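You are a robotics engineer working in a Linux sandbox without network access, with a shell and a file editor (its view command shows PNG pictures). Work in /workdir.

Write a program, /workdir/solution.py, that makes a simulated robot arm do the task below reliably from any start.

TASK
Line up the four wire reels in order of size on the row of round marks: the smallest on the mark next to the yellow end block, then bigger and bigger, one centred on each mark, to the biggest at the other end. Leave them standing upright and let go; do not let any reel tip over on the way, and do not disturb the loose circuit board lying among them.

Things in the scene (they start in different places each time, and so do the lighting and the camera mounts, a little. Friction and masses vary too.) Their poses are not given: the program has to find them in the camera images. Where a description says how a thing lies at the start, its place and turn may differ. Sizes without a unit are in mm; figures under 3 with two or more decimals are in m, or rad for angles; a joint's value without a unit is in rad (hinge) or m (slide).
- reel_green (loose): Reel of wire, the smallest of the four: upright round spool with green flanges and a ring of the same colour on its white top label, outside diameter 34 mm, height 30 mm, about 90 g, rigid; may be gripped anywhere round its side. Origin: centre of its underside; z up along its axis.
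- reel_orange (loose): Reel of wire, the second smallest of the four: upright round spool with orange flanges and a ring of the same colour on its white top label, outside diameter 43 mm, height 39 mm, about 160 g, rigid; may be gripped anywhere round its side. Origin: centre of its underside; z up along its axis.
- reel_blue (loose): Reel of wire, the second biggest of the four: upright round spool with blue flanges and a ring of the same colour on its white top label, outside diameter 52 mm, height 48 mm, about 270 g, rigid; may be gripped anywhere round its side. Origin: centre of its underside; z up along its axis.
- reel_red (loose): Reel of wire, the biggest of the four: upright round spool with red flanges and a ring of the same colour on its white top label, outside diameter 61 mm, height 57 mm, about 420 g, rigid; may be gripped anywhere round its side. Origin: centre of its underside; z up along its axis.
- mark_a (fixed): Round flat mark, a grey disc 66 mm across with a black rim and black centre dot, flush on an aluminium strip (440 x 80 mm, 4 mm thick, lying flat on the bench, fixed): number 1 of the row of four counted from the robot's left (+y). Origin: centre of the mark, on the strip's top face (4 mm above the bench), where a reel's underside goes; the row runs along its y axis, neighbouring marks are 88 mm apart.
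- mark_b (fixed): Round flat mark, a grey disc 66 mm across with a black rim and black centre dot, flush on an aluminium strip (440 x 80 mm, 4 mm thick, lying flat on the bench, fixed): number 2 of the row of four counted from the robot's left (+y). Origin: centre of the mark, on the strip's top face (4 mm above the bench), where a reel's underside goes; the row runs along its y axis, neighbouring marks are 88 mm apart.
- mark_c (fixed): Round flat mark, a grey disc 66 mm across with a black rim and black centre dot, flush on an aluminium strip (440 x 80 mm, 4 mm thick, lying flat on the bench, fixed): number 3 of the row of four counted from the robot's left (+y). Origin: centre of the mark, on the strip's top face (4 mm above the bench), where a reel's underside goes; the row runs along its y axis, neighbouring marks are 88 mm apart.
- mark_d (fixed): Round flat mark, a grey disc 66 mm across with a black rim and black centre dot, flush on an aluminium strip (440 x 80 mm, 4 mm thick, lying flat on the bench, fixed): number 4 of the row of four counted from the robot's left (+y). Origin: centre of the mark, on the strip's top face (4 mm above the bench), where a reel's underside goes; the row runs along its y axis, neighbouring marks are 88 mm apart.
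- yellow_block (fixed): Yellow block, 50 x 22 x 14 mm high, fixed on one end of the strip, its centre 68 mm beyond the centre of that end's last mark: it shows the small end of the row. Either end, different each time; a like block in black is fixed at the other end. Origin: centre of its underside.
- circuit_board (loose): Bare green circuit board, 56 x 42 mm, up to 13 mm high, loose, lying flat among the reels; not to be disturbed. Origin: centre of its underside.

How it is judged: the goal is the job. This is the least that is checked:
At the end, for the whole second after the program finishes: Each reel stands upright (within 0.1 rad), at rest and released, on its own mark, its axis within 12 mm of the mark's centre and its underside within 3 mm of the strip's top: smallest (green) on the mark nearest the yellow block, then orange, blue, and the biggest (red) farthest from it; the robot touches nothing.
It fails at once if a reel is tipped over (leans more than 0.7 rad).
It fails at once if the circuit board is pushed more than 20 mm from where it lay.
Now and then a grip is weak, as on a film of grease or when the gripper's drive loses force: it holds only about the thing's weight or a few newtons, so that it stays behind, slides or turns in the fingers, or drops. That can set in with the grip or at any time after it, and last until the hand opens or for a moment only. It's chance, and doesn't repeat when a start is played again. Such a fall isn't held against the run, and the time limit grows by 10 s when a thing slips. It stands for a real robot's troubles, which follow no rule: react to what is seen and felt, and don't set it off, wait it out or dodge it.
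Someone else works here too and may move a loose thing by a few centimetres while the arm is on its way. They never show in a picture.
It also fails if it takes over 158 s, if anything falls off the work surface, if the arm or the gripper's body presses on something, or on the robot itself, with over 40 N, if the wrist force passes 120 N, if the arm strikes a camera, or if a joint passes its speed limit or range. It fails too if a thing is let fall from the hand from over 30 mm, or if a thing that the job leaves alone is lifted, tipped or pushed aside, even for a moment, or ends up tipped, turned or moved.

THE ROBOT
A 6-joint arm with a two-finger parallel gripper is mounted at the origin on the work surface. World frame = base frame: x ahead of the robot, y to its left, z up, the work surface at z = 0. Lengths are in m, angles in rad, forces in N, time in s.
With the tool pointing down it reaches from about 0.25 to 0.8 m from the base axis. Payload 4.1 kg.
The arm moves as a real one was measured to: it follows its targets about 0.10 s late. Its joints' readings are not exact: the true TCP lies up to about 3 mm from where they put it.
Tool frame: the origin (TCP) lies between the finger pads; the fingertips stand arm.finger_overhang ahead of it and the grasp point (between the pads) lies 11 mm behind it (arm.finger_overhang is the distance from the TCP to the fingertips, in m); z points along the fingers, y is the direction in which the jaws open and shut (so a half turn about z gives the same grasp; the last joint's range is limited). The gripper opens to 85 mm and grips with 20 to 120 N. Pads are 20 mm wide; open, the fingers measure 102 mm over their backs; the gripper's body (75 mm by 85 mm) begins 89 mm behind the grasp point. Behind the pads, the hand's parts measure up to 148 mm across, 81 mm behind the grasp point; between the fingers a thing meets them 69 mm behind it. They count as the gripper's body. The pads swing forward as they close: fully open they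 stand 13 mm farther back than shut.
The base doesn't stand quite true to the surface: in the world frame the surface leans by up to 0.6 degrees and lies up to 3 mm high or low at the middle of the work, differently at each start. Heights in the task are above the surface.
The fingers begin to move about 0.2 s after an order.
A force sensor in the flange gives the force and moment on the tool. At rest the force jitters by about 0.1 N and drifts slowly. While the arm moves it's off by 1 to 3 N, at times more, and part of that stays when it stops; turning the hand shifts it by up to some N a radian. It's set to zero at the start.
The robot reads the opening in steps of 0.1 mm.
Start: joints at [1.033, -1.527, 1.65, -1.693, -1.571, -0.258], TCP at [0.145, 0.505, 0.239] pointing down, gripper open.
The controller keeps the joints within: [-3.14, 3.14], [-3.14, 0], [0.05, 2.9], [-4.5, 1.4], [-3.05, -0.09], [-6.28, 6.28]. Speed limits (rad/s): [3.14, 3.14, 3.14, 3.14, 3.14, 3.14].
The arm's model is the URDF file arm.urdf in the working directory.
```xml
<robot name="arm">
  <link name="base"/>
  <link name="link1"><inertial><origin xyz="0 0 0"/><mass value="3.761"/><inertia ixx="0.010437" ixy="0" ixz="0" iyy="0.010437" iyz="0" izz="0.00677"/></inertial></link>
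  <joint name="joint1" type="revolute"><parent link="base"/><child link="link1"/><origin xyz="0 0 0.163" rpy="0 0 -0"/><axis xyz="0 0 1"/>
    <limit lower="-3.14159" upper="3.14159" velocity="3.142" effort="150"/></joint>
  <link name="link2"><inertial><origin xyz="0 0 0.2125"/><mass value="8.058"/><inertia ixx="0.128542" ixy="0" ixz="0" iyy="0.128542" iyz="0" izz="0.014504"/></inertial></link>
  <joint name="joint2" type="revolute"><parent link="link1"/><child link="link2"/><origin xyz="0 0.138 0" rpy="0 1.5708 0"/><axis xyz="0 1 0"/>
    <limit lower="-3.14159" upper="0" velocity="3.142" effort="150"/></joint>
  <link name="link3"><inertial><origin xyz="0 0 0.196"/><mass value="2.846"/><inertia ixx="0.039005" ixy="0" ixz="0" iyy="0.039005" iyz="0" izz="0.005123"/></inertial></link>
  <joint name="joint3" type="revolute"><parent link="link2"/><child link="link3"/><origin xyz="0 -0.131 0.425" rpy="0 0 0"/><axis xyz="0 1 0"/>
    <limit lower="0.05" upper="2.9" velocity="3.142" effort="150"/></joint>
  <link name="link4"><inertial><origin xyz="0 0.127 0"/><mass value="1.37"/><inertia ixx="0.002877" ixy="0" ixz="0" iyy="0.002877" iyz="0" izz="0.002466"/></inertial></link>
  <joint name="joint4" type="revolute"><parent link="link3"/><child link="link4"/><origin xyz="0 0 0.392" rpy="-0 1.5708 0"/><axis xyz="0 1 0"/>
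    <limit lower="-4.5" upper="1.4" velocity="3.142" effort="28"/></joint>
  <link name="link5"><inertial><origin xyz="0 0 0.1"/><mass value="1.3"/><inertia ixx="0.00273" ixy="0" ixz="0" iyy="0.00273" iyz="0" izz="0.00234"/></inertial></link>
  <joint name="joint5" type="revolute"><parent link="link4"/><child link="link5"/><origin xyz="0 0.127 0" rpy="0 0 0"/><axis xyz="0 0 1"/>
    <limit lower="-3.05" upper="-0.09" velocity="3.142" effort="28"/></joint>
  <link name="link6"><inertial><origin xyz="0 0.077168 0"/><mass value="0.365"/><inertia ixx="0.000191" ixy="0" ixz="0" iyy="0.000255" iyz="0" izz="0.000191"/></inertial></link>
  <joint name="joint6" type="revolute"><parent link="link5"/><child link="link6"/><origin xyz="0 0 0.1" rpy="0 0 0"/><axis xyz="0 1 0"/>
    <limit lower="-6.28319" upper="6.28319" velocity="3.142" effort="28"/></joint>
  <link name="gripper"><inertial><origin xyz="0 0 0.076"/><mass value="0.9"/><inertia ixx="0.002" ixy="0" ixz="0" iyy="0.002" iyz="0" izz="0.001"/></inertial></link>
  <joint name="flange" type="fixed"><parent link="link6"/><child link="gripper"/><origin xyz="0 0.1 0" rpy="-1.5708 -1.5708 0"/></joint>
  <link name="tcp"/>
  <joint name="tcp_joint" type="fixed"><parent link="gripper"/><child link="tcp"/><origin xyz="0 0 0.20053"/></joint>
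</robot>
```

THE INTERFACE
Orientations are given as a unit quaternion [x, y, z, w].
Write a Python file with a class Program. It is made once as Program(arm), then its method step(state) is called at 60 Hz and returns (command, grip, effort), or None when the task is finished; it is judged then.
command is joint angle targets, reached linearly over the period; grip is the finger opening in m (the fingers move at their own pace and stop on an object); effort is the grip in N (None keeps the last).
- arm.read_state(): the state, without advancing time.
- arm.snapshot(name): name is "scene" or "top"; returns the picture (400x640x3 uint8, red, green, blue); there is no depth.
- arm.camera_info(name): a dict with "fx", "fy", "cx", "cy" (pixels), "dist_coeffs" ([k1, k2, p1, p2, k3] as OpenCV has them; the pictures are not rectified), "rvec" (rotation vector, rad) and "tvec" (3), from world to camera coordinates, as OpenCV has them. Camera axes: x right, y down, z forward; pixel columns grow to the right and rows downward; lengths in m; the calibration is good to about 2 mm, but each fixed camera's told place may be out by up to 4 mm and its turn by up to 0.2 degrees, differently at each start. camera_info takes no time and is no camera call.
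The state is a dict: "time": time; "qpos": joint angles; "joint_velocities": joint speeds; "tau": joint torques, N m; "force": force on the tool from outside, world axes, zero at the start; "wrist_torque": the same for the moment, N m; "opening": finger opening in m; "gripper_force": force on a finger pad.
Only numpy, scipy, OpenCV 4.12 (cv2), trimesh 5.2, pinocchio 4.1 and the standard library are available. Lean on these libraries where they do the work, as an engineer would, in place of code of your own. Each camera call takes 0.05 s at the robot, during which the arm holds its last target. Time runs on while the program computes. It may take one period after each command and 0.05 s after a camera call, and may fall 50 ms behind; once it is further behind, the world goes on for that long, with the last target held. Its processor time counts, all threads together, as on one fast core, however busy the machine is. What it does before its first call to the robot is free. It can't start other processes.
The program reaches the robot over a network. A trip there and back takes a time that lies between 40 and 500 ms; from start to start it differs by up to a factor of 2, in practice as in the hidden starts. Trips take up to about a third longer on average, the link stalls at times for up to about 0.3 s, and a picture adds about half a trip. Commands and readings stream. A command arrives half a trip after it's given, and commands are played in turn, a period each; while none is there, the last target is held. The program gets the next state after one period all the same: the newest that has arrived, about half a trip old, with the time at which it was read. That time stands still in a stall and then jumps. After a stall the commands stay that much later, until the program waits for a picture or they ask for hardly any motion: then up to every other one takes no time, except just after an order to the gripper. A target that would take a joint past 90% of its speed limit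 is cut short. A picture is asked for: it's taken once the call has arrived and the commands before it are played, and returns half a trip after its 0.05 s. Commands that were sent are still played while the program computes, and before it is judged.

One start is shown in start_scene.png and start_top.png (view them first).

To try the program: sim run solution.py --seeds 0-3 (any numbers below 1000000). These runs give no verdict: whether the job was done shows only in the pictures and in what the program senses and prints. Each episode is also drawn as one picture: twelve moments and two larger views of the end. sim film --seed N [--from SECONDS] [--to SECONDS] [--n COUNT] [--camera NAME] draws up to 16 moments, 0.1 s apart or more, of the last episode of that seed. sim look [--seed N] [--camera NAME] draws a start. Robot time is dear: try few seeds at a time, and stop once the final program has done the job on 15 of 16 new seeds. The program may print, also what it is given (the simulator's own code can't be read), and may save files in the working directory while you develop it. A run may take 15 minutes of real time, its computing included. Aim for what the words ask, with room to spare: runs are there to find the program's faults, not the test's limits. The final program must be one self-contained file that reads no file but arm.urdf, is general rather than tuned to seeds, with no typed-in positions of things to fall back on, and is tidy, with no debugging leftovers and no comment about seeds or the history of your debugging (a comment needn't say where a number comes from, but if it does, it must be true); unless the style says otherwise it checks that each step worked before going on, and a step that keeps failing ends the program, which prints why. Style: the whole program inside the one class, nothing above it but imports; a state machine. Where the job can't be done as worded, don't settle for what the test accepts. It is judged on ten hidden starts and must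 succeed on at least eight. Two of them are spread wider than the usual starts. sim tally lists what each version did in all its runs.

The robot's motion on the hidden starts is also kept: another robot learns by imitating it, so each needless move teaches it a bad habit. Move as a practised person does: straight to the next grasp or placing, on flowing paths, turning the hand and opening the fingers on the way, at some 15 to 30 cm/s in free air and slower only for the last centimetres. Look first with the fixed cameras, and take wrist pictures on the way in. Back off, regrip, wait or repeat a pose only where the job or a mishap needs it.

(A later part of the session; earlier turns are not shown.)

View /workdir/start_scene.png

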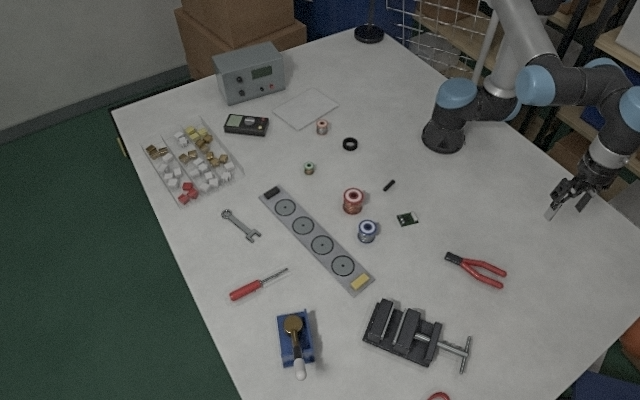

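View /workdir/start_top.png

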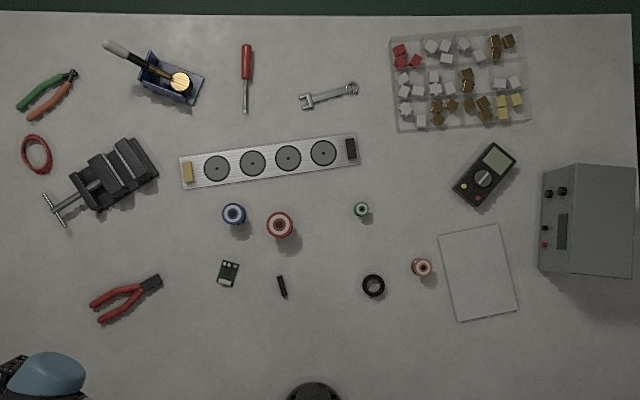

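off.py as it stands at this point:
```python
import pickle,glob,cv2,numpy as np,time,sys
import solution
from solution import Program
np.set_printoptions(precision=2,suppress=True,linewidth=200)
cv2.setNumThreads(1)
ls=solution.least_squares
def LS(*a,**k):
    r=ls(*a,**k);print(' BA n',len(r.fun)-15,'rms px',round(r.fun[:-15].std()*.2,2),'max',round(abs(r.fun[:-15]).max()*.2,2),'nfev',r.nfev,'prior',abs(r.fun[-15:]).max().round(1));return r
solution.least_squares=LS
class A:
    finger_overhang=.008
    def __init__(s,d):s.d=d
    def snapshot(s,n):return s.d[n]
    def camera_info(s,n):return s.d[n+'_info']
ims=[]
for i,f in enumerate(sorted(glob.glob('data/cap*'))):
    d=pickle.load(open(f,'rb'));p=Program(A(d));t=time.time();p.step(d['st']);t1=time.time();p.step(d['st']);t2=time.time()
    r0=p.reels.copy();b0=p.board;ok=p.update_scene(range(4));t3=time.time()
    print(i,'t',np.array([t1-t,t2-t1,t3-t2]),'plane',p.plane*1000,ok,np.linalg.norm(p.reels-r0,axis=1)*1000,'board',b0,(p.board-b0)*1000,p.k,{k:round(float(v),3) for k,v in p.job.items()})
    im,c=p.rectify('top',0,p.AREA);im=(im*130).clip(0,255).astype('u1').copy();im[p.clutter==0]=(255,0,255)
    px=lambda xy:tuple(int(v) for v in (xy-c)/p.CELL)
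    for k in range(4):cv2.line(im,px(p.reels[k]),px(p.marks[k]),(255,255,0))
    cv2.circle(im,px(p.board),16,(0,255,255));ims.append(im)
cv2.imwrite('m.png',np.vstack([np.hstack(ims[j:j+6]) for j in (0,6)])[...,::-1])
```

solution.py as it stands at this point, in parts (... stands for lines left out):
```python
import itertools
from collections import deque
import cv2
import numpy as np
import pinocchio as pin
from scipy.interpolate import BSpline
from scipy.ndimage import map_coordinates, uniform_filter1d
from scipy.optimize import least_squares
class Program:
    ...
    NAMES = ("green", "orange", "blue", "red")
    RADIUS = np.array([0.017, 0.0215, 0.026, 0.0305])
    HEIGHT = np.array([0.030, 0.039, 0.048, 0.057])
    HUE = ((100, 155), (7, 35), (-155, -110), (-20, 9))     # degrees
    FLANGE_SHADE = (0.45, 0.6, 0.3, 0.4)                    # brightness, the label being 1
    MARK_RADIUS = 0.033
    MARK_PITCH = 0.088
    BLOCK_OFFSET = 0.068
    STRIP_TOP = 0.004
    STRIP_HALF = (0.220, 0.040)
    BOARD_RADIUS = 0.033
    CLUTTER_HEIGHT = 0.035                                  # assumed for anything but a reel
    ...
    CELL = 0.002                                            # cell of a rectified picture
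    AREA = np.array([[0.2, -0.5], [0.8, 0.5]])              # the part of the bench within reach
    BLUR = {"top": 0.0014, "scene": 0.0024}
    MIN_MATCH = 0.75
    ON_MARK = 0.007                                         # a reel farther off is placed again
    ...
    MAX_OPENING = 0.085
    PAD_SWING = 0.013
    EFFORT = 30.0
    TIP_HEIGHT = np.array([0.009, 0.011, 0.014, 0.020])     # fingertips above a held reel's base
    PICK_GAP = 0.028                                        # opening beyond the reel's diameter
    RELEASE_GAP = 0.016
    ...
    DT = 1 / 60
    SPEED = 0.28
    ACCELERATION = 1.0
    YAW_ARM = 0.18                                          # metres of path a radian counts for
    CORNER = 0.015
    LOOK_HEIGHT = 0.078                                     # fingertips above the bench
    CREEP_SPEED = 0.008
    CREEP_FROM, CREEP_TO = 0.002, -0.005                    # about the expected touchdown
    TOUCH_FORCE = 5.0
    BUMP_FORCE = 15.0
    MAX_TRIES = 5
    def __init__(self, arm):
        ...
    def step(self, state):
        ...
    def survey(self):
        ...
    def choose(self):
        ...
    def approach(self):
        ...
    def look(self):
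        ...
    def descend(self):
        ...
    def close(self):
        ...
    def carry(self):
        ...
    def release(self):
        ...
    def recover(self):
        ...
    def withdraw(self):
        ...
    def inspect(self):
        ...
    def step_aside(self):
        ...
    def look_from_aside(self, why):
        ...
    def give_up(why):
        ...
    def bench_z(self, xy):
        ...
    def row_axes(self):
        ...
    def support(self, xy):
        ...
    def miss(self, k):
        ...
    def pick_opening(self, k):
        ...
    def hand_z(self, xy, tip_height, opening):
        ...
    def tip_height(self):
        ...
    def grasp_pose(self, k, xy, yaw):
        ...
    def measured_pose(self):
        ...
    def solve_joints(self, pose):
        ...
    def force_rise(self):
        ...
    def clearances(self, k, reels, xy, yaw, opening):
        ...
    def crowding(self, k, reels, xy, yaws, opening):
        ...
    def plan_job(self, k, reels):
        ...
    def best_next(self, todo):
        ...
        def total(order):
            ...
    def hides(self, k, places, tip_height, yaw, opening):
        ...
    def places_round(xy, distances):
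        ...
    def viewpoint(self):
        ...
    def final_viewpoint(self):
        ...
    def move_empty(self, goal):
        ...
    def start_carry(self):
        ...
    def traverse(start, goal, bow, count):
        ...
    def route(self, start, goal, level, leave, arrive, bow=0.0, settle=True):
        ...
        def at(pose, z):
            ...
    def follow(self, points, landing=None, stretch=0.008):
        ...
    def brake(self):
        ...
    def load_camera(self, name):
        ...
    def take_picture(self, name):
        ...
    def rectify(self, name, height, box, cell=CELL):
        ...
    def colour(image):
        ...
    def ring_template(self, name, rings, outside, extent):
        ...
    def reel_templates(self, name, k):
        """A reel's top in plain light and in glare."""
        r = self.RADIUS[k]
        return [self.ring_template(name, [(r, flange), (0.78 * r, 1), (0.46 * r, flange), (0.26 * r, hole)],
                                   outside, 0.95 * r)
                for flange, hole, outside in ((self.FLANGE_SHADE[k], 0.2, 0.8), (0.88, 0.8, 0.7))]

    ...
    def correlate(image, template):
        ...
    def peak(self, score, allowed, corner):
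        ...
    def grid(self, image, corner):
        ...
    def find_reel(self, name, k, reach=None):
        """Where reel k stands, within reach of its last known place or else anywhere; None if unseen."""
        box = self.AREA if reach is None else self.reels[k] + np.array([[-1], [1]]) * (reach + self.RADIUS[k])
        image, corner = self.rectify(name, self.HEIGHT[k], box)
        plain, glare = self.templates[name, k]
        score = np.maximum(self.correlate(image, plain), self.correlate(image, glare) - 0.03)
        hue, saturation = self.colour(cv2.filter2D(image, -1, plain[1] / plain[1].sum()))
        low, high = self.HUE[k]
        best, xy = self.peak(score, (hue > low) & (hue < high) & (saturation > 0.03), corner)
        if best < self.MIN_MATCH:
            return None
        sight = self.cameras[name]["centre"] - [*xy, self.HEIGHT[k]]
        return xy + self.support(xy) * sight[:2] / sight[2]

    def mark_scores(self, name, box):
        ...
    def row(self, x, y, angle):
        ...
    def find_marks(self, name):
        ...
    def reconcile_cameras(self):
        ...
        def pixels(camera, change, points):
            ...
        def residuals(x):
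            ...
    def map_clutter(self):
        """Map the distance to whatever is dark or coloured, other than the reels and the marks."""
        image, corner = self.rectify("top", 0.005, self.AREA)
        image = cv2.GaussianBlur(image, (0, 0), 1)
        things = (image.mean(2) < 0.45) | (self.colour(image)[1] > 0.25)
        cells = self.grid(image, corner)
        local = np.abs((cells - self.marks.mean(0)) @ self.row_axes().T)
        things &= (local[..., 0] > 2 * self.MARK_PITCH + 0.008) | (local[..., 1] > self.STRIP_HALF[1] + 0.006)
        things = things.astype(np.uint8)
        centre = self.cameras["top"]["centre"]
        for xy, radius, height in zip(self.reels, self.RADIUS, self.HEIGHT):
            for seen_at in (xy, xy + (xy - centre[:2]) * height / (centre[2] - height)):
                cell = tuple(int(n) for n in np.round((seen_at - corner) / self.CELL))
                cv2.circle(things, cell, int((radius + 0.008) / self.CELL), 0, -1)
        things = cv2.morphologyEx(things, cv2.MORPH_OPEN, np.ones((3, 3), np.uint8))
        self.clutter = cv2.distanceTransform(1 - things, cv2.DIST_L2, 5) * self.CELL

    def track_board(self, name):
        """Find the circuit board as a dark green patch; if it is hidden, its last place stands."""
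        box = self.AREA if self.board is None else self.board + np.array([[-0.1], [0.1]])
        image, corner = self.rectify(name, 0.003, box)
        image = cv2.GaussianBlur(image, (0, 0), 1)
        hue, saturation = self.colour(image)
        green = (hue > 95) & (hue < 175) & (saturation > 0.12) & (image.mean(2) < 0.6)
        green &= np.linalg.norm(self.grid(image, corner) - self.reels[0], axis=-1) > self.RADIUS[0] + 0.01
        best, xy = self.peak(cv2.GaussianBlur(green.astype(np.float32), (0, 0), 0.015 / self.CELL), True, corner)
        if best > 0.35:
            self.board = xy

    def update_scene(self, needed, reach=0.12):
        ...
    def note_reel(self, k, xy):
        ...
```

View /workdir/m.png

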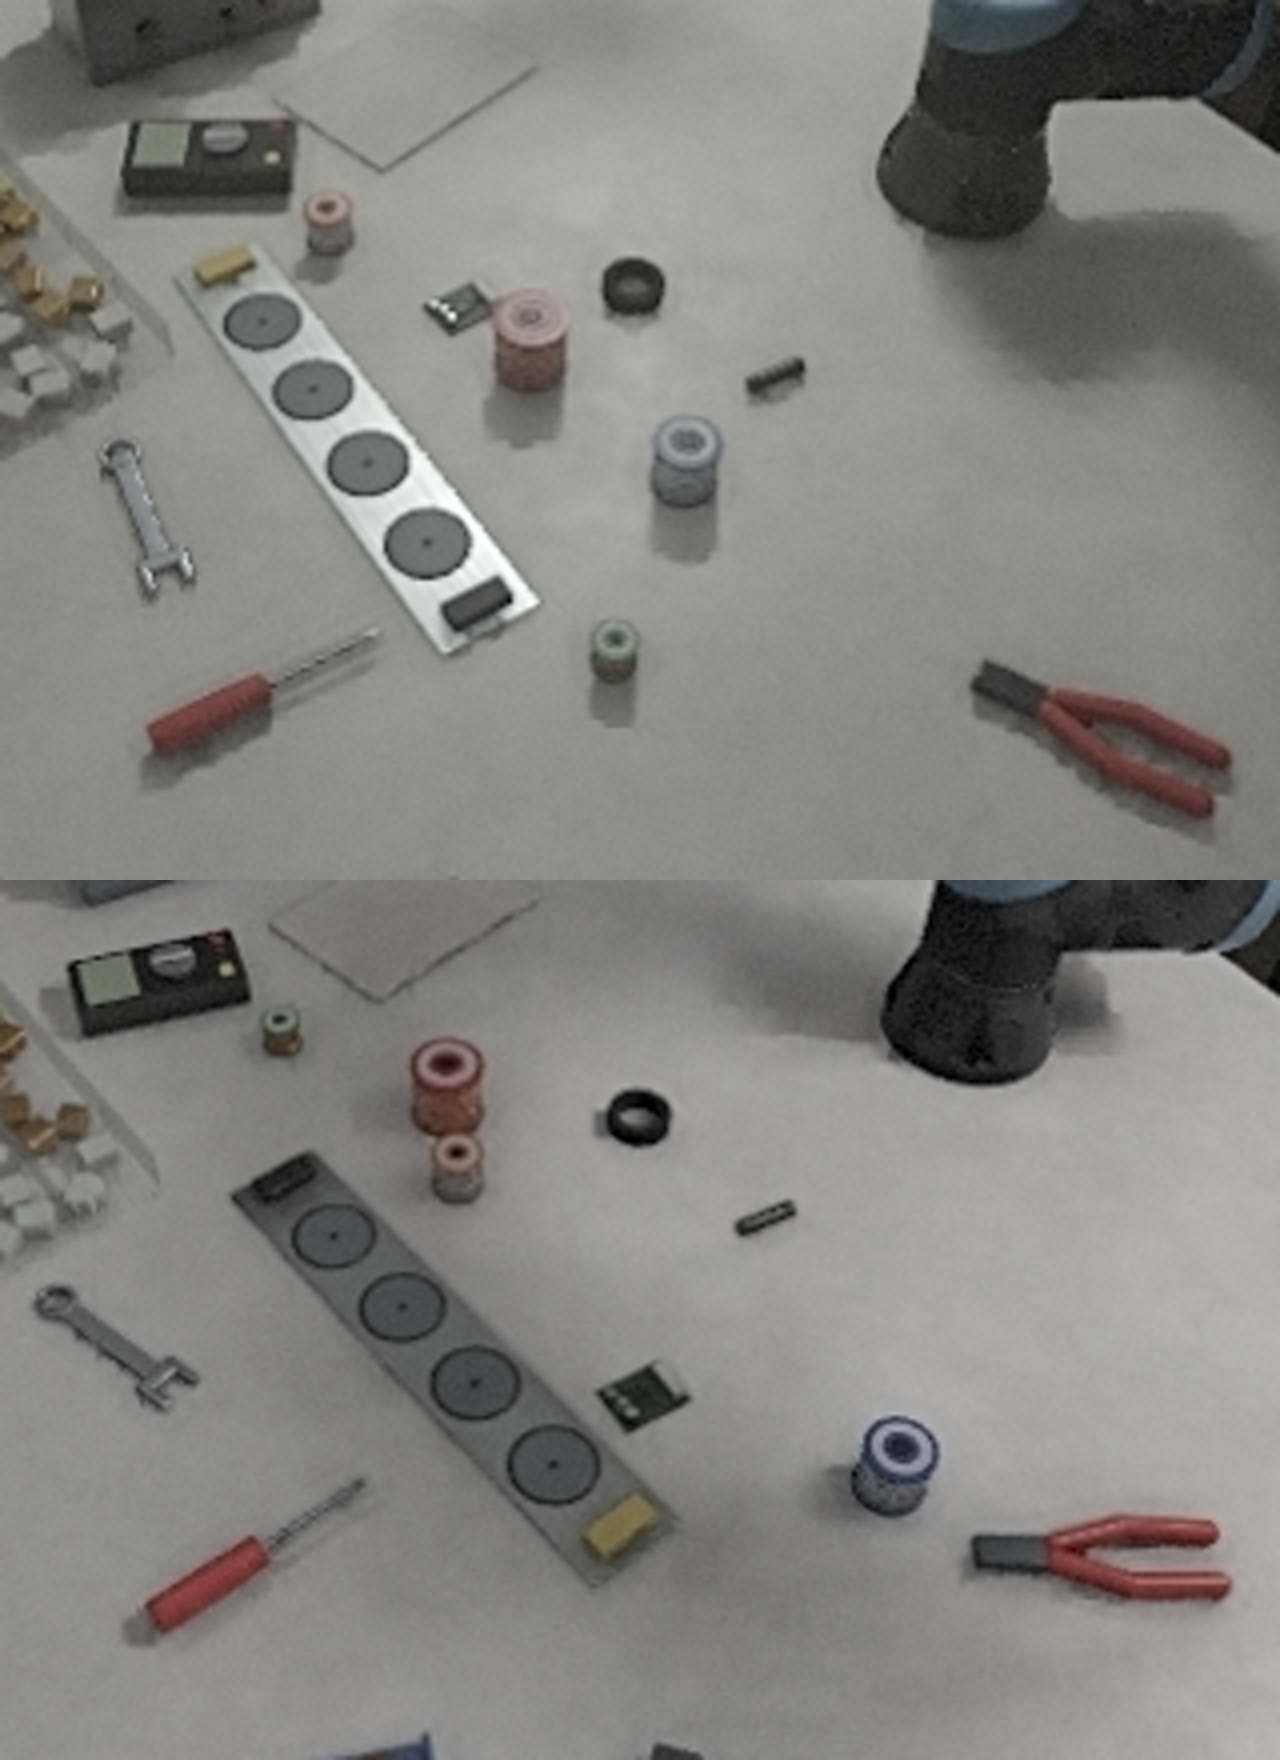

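```bash
cd /workdir; cat > v3.py <<'E'
exec(open('off.py').read().split('ims=[]')[0])
solution.least_squares=ls
rows=[[],[],[],[]]
for i,f in enumerate(sorted(glob.glob('data/cap*'))):
    d=pickle.load(open(f,'rb'));p=Program(A(d));p.step(d['st'])
    im,c=p.rectify('top',.003,p.AREA);g=cv2.GaussianBlur(im,(0,0),6);s=g[...,1]-(g[...,0]+g[...,2])/2
    s=s/g.mean(2)**2
    G=p.grid(im,c);_,b=p.peak(s,(np.linalg.norm(G-p.reels[0],axis=-1)>.03)&(G[...,0]<.6)&(abs(G[...,1])<.36),c)
    for j,n in enumerate(('top','scene')):
        im,_=p.rectify(n,.003,b+np.array([[-.04],[.04]]));rows[j].append(cv2.resize(im,(150,150),interpolation=cv2.INTER_CUBIC))
        m=im[12:28,12:28].mean((0,1));print(i,n,m,np.array(p.colour(m)),end='  ')
        im,_=p.rectify(n,.057,p.reels[3]+np.array([[-.04],[.04]]));rows[j+2].append(cv2.resize(im,(150,150),interpolation=cv2.INTER_CUBIC))
    print([round(float(p.correlate(im,t)[17:23,17:23].max()),2) for t in p.templates['scene',3]])
    if i==7: print(im.mean(2)[20],im.mean(2)[:,20])
cv2.imwrite('m.png',(np.vstack([np.hstack(r) for r in rows])[...,::-1]*150).clip(0,255).astype('u1'))
E
python3 v3.py
```

View /workdir/m.png

```text
0 top [0.37 0.42 0.37] [121.82   0.14]  0 scene [0.55 0.59 0.56] [133.8    0.07]  [0.97, 0.95]
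1 top [0.28 0.33 0.28] [113.65   0.17]  1 scene [0.33 0.38 0.33] [121.31   0.12]  [0.96, 0.92]
2 top [0.21 0.25 0.21] [116.77   0.15]  2 scene [0.43 0.45 0.43] [123.     0.04]  [0.95, 0.92]
3 top [0.31 0.36 0.31] [119.26   0.14]  3 scene [0.31 0.37 0.31] [120.22   0.15]  [0.98, 0.95]
4 top [0.29 0.34 0.29] [120.01   0.17]  4 scene [0.4  0.45 0.41] [128.44   0.09]  [0.97, 0.94]
5 top [0.26 0.31 0.26] [114.92   0.17]  5 scene [0.31 0.35 0.31] [115.82   0.12]  [0.97, 0.94]
6 top [0.32 0.36 0.32] [121.84   0.13]  6 scene [0.44 0.47 0.44] [127.02   0.07]  [0.96, 0.93]
7 top [0.29 0.33 0.29] [120.47   0.14]  7 scene [0.7  0.71 0.71] [173.4    0.02]  [0.57, 0.59]
[1.14 1.14 1.14 1.13 1.12 1.13 1.13 1.11 1.08 1.05 1.05 1.04 1.02 1.03 1.03 0.96 0.85 0.78 0.81 0.85 0.84 0.81 0.79 0.76 0.79 0.85 0.88 0.92 1.01 1.09 1.09 1.02 0.96 0.93 0.83 0.66 0.68 0.9  1.07
 1.13] [1.14 1.15 1.15 1.16 1.14 1.07 0.99 0.97 1.01 1.05 1.07 1.05 1.   0.98 0.98 0.94 0.86 0.8  0.8  0.81 0.84 0.86 0.8  0.75 0.82 0.9  0.91 0.93 1.01 1.06 1.04 1.03 1.08 1.16 1.14 0.99 0.77 0.57 0.5
 0.5 ]
8 top [0.48 0.51 0.48] [110.18   0.06]  8 scene [0.42 0.45 0.42] [114.61   0.07]  [0.97, 0.93]
9 top [0.44 0.48 0.44] [124.2    0.09]  9 scene [0.38 0.43 0.38] [125.69   0.13]  [0.98, 0.95]
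10 top [0.39 0.43 0.4 ] [123.73   0.08]  10 scene [0.44 0.47 0.45] [141.86   0.06]  [0.96, 0.93]
11 top [0.32 0.37 0.32] [118.5    0.13]  11 scene [0.39 0.43 0.39] [128.18   0.08]  [0.92, 0.87]
```

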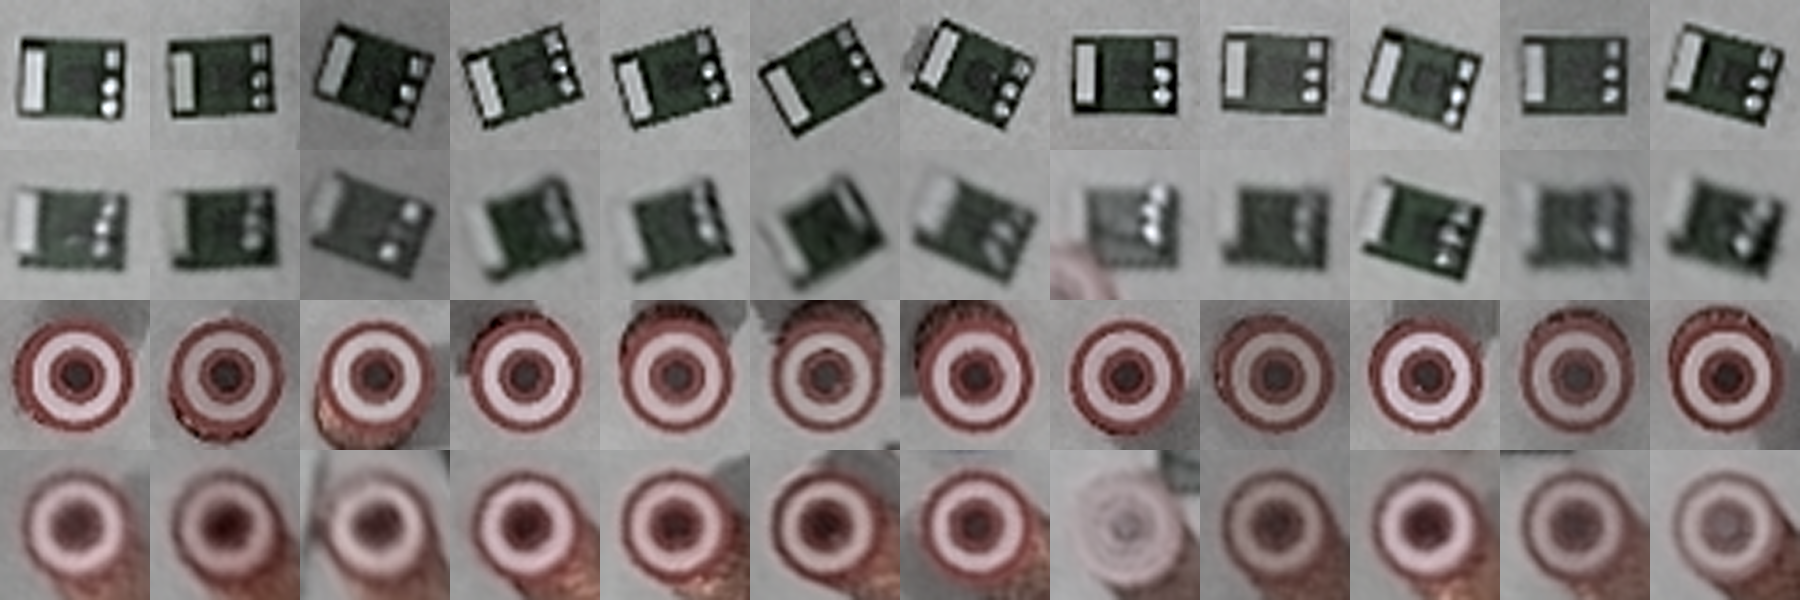

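```bash
cd /workdir; python3 - <<'E'
s=open('solution.py').read()
def rep(a,b):
    global s
    assert s.count(a)==1,a
    s=s.replace(a,b)
rep('''        return [self.ring_template(name, [(r, flange), (0.78 * r, 1), (0.46 * r, flange), (0.26 * r, hole)],
                                   outside, 0.95 * r)
                for flange, hole, outside in ((self.FLANGE_SHADE[k], 0.2, 0.8), (0.88, 0.8, 0.7))]
''','''        return [self.ring_template(name, [(r, flange), (0.78 * r, 1), (0.46 * r, flange), (0.26 * r, hole)],
                                   0.8, extent * r)
                for flange, hole, extent in ((self.FLANGE_SHADE[k], 0.2, 0.95), (0.92, 0.7, 0.8))]
''')
rep('''        score = np.maximum(self.correlate(image, plain), self.correlate(image, glare) - 0.03)
        hue, saturation = self.colour(cv2.filter2D(image, -1, plain[1] / plain[1].sum()))
''','''        average = cv2.filter2D(image, -1, plain[1] / plain[1].sum())
        hue, saturation = self.colour(average)
        score = np.maximum(self.correlate(image, plain), self.correlate(image, glare) * (average.mean(2) > 0.95))
''')
rep('''        image = cv2.GaussianBlur(image, (0, 0), 1)
        hue, saturation = self.colour(image)
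        green = (hue > 95) & (hue < 175) & (saturation > 0.12) & (image.mean(2) < 0.6)
        green &= np.linalg.norm(self.grid(image, corner) - self.reels[0], axis=-1) > self.RADIUS[0] + 0.01
        best, xy = self.peak(cv2.GaussianBlur(green.astype(np.float32), (0, 0), 0.015 / self.CELL), True, corner)
        if best > 0.35:
''','''        image = cv2.GaussianBlur(image, (0, 0), 0.010 / self.CELL)
        greenness = image[..., 1] - np.maximum(image[..., 0], image[..., 2])
        off_reel = np.linalg.norm(self.grid(image, corner) - self.reels[0], axis=-1) > 0.04
        best, xy = self.peak(greenness, off_reel & (image.mean(2) < 0.62), corner)
        if best > 0.015:
''')
open('solution.py','w').write(s)
E
OMP_NUM_THREADS=1 python3 off.py
```

View /workdir/m.png

```text
 BA n 32 rms px 0.04 max 0.13 nfev 17 prior 1.3
0 t [0.52 0.03 0.06] plane [ 1.53 -0.2   5.26] True [0.54 0.19 0.39 0.2 ] board [0.47 0.24] [-4.16  2.  ] 0 {'pick_yaw': -0.716, 'place_yaw': -0.716, 'bow': 0.0, 'lift': 0.05, 'blocked': 0.0, 'cost': 0.373}
 BA n 32 rms px 0.04 max 0.11 nfev 12 prior 0.7
1 t [0.52 0.03 0.05] plane [-0.81 -1.11  1.82] True [0.21 0.09 0.22 0.18] board [0.47 0.16] [1.36 9.96] 2 {'pick_yaw': -0.367, 'place_yaw': -0.367, 'bow': 0.0, 'lift': 0.05, 'blocked': 0.0, 'cost': 0.467}
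 BA n 32 rms px 0.06 max 0.13 nfev 5 prior 1.0
2 t [0.51 0.03 0.05] plane [ 0.57 -2.05 -1.47] True [0.45 0.4  0.43 0.31] board [ 0.63 -0.5 ] [-44. -26.] 2 {'pick_yaw': -0.105, 'place_yaw': -0.105, 'bow': 0.0, 'lift': 0.068, 'blocked': 0.0, 'cost': 0.394}
 BA n 32 rms px 0.05 max 0.12 nfev 11 prior 1.3
3 t [0.52 0.03 0.06] plane [-0.43  5.9  -0.36] True [0.08 0.5  0.17 0.14] board [ 0.42 -0.12] [ 0.39 -1.64] 2 {'pick_yaw': -0.367, 'place_yaw': -0.367, 'bow': 0.06, 'lift': 0.043, 'blocked': 0.0, 'cost': 0.464}
 BA n 32 rms px 0.05 max 0.1 nfev 10 prior 1.3
4 t [0.52 0.02 0.05] plane [-0.17 -1.96  5.99] True [0.12 0.24 0.27 0.3 ] board [ 0.47 -0.  ] [ 0.73 13.7 ] 3 {'pick_yaw': -0.279, 'place_yaw': -0.279, 'bow': -0.03, 'lift': 0.059, 'blocked': 0.0, 'cost': 0.381}
 BA n 32 rms px 0.04 max 0.16 nfev 13 prior 1.4
5 t [0.53 0.02 0.06] plane [-0.29  2.09  6.22] True [0.57 0.08 0.64 0.1 ] board [ 0.58 -0.48] [-14.   0.] 3 {'pick_yaw': -0.454, 'place_yaw': -0.454, 'bow': 0.06, 'lift': 0.046, 'blocked': 0.0, 'cost': 0.58}
 BA n 32 rms px 0.03 max 0.08 nfev 13 prior 0.4
6 t [0.52 0.02 0.05] plane [0.17 2.02 1.32] True [0.43 0.09 0.16 0.05] board [ 0.59 -0.39] [-20. -28.] 3 {'pick_yaw': -0.279, 'place_yaw': -0.279, 'bow': 0.06, 'lift': 0.05, 'blocked': 0.0, 'cost': 0.573}
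 BA n 32 rms px 0.07 max 0.19 nfev 9 prior 0.4
7 t [0.49 0.02 0.05] plane [ 0.16  0.88 -1.83] True [0.24 0.44 0.32 0.79] board [ 0.45 -0.13] [0. 0.] 2 {'pick_yaw': -0.279, 'place_yaw': -0.279, 'bow': 0.0, 'lift': 0.043, 'blocked': 0.0, 'cost': 0.241}
 BA n 32 rms px 0.04 max 0.1 nfev 11 prior 0.6
8 t [0.49 0.02 0.05] plane [ 0.6  -2.64  0.12] True [0.13 0.07 0.36 0.07] board [ 0.57 -0.43] [-10. -20.] 0 {'pick_yaw': -0.279, 'place_yaw': -0.279, 'bow': 0.0, 'lift': 0.03, 'blocked': 0.0, 'cost': 0.209}
 BA n 32 rms px 0.04 max 0.07 nfev 13 prior 0.8
9 t [0.49 0.02 0.05] plane [-0.34 -2.28 -0.42] True [0.36 0.29 0.06 0.21] board [0.44 0.25] [-10.12  15.33] 3 {'pick_yaw': -0.279, 'place_yaw': -0.279, 'bow': 0.0, 'lift': 0.046, 'blocked': 0.0, 'cost': 0.282}
 BA n 32 rms px 0.04 max 0.07 nfev 10 prior 0.5
10 t [0.49 0.02 0.05] plane [ 0.11 -1.21  1.64] True [0.18 0.13 0.16 0.26] board [ 0.61 -0.41] [-14. -20.] 3 {'pick_yaw': -0.279, 'place_yaw': -0.279, 'bow': 0.06, 'lift': 0.046, 'blocked': 0.0, 'cost': 0.41}
 BA n 32 rms px 0.03 max 0.09 nfev 11 prior 0.5
11 t [0.48 0.02 0.05] plane [-0.57  0.66 -2.17] True [0.25 0.14 0.05 0.25] board [ 0.41 -0.25] [-3.03 -1.39] 2 {'pick_yaw': -0.279, 'place_yaw': -0.279, 'bow': 0.06, 'lift': 0.05, 'blocked': 0.0, 'cost': 0.531}
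```

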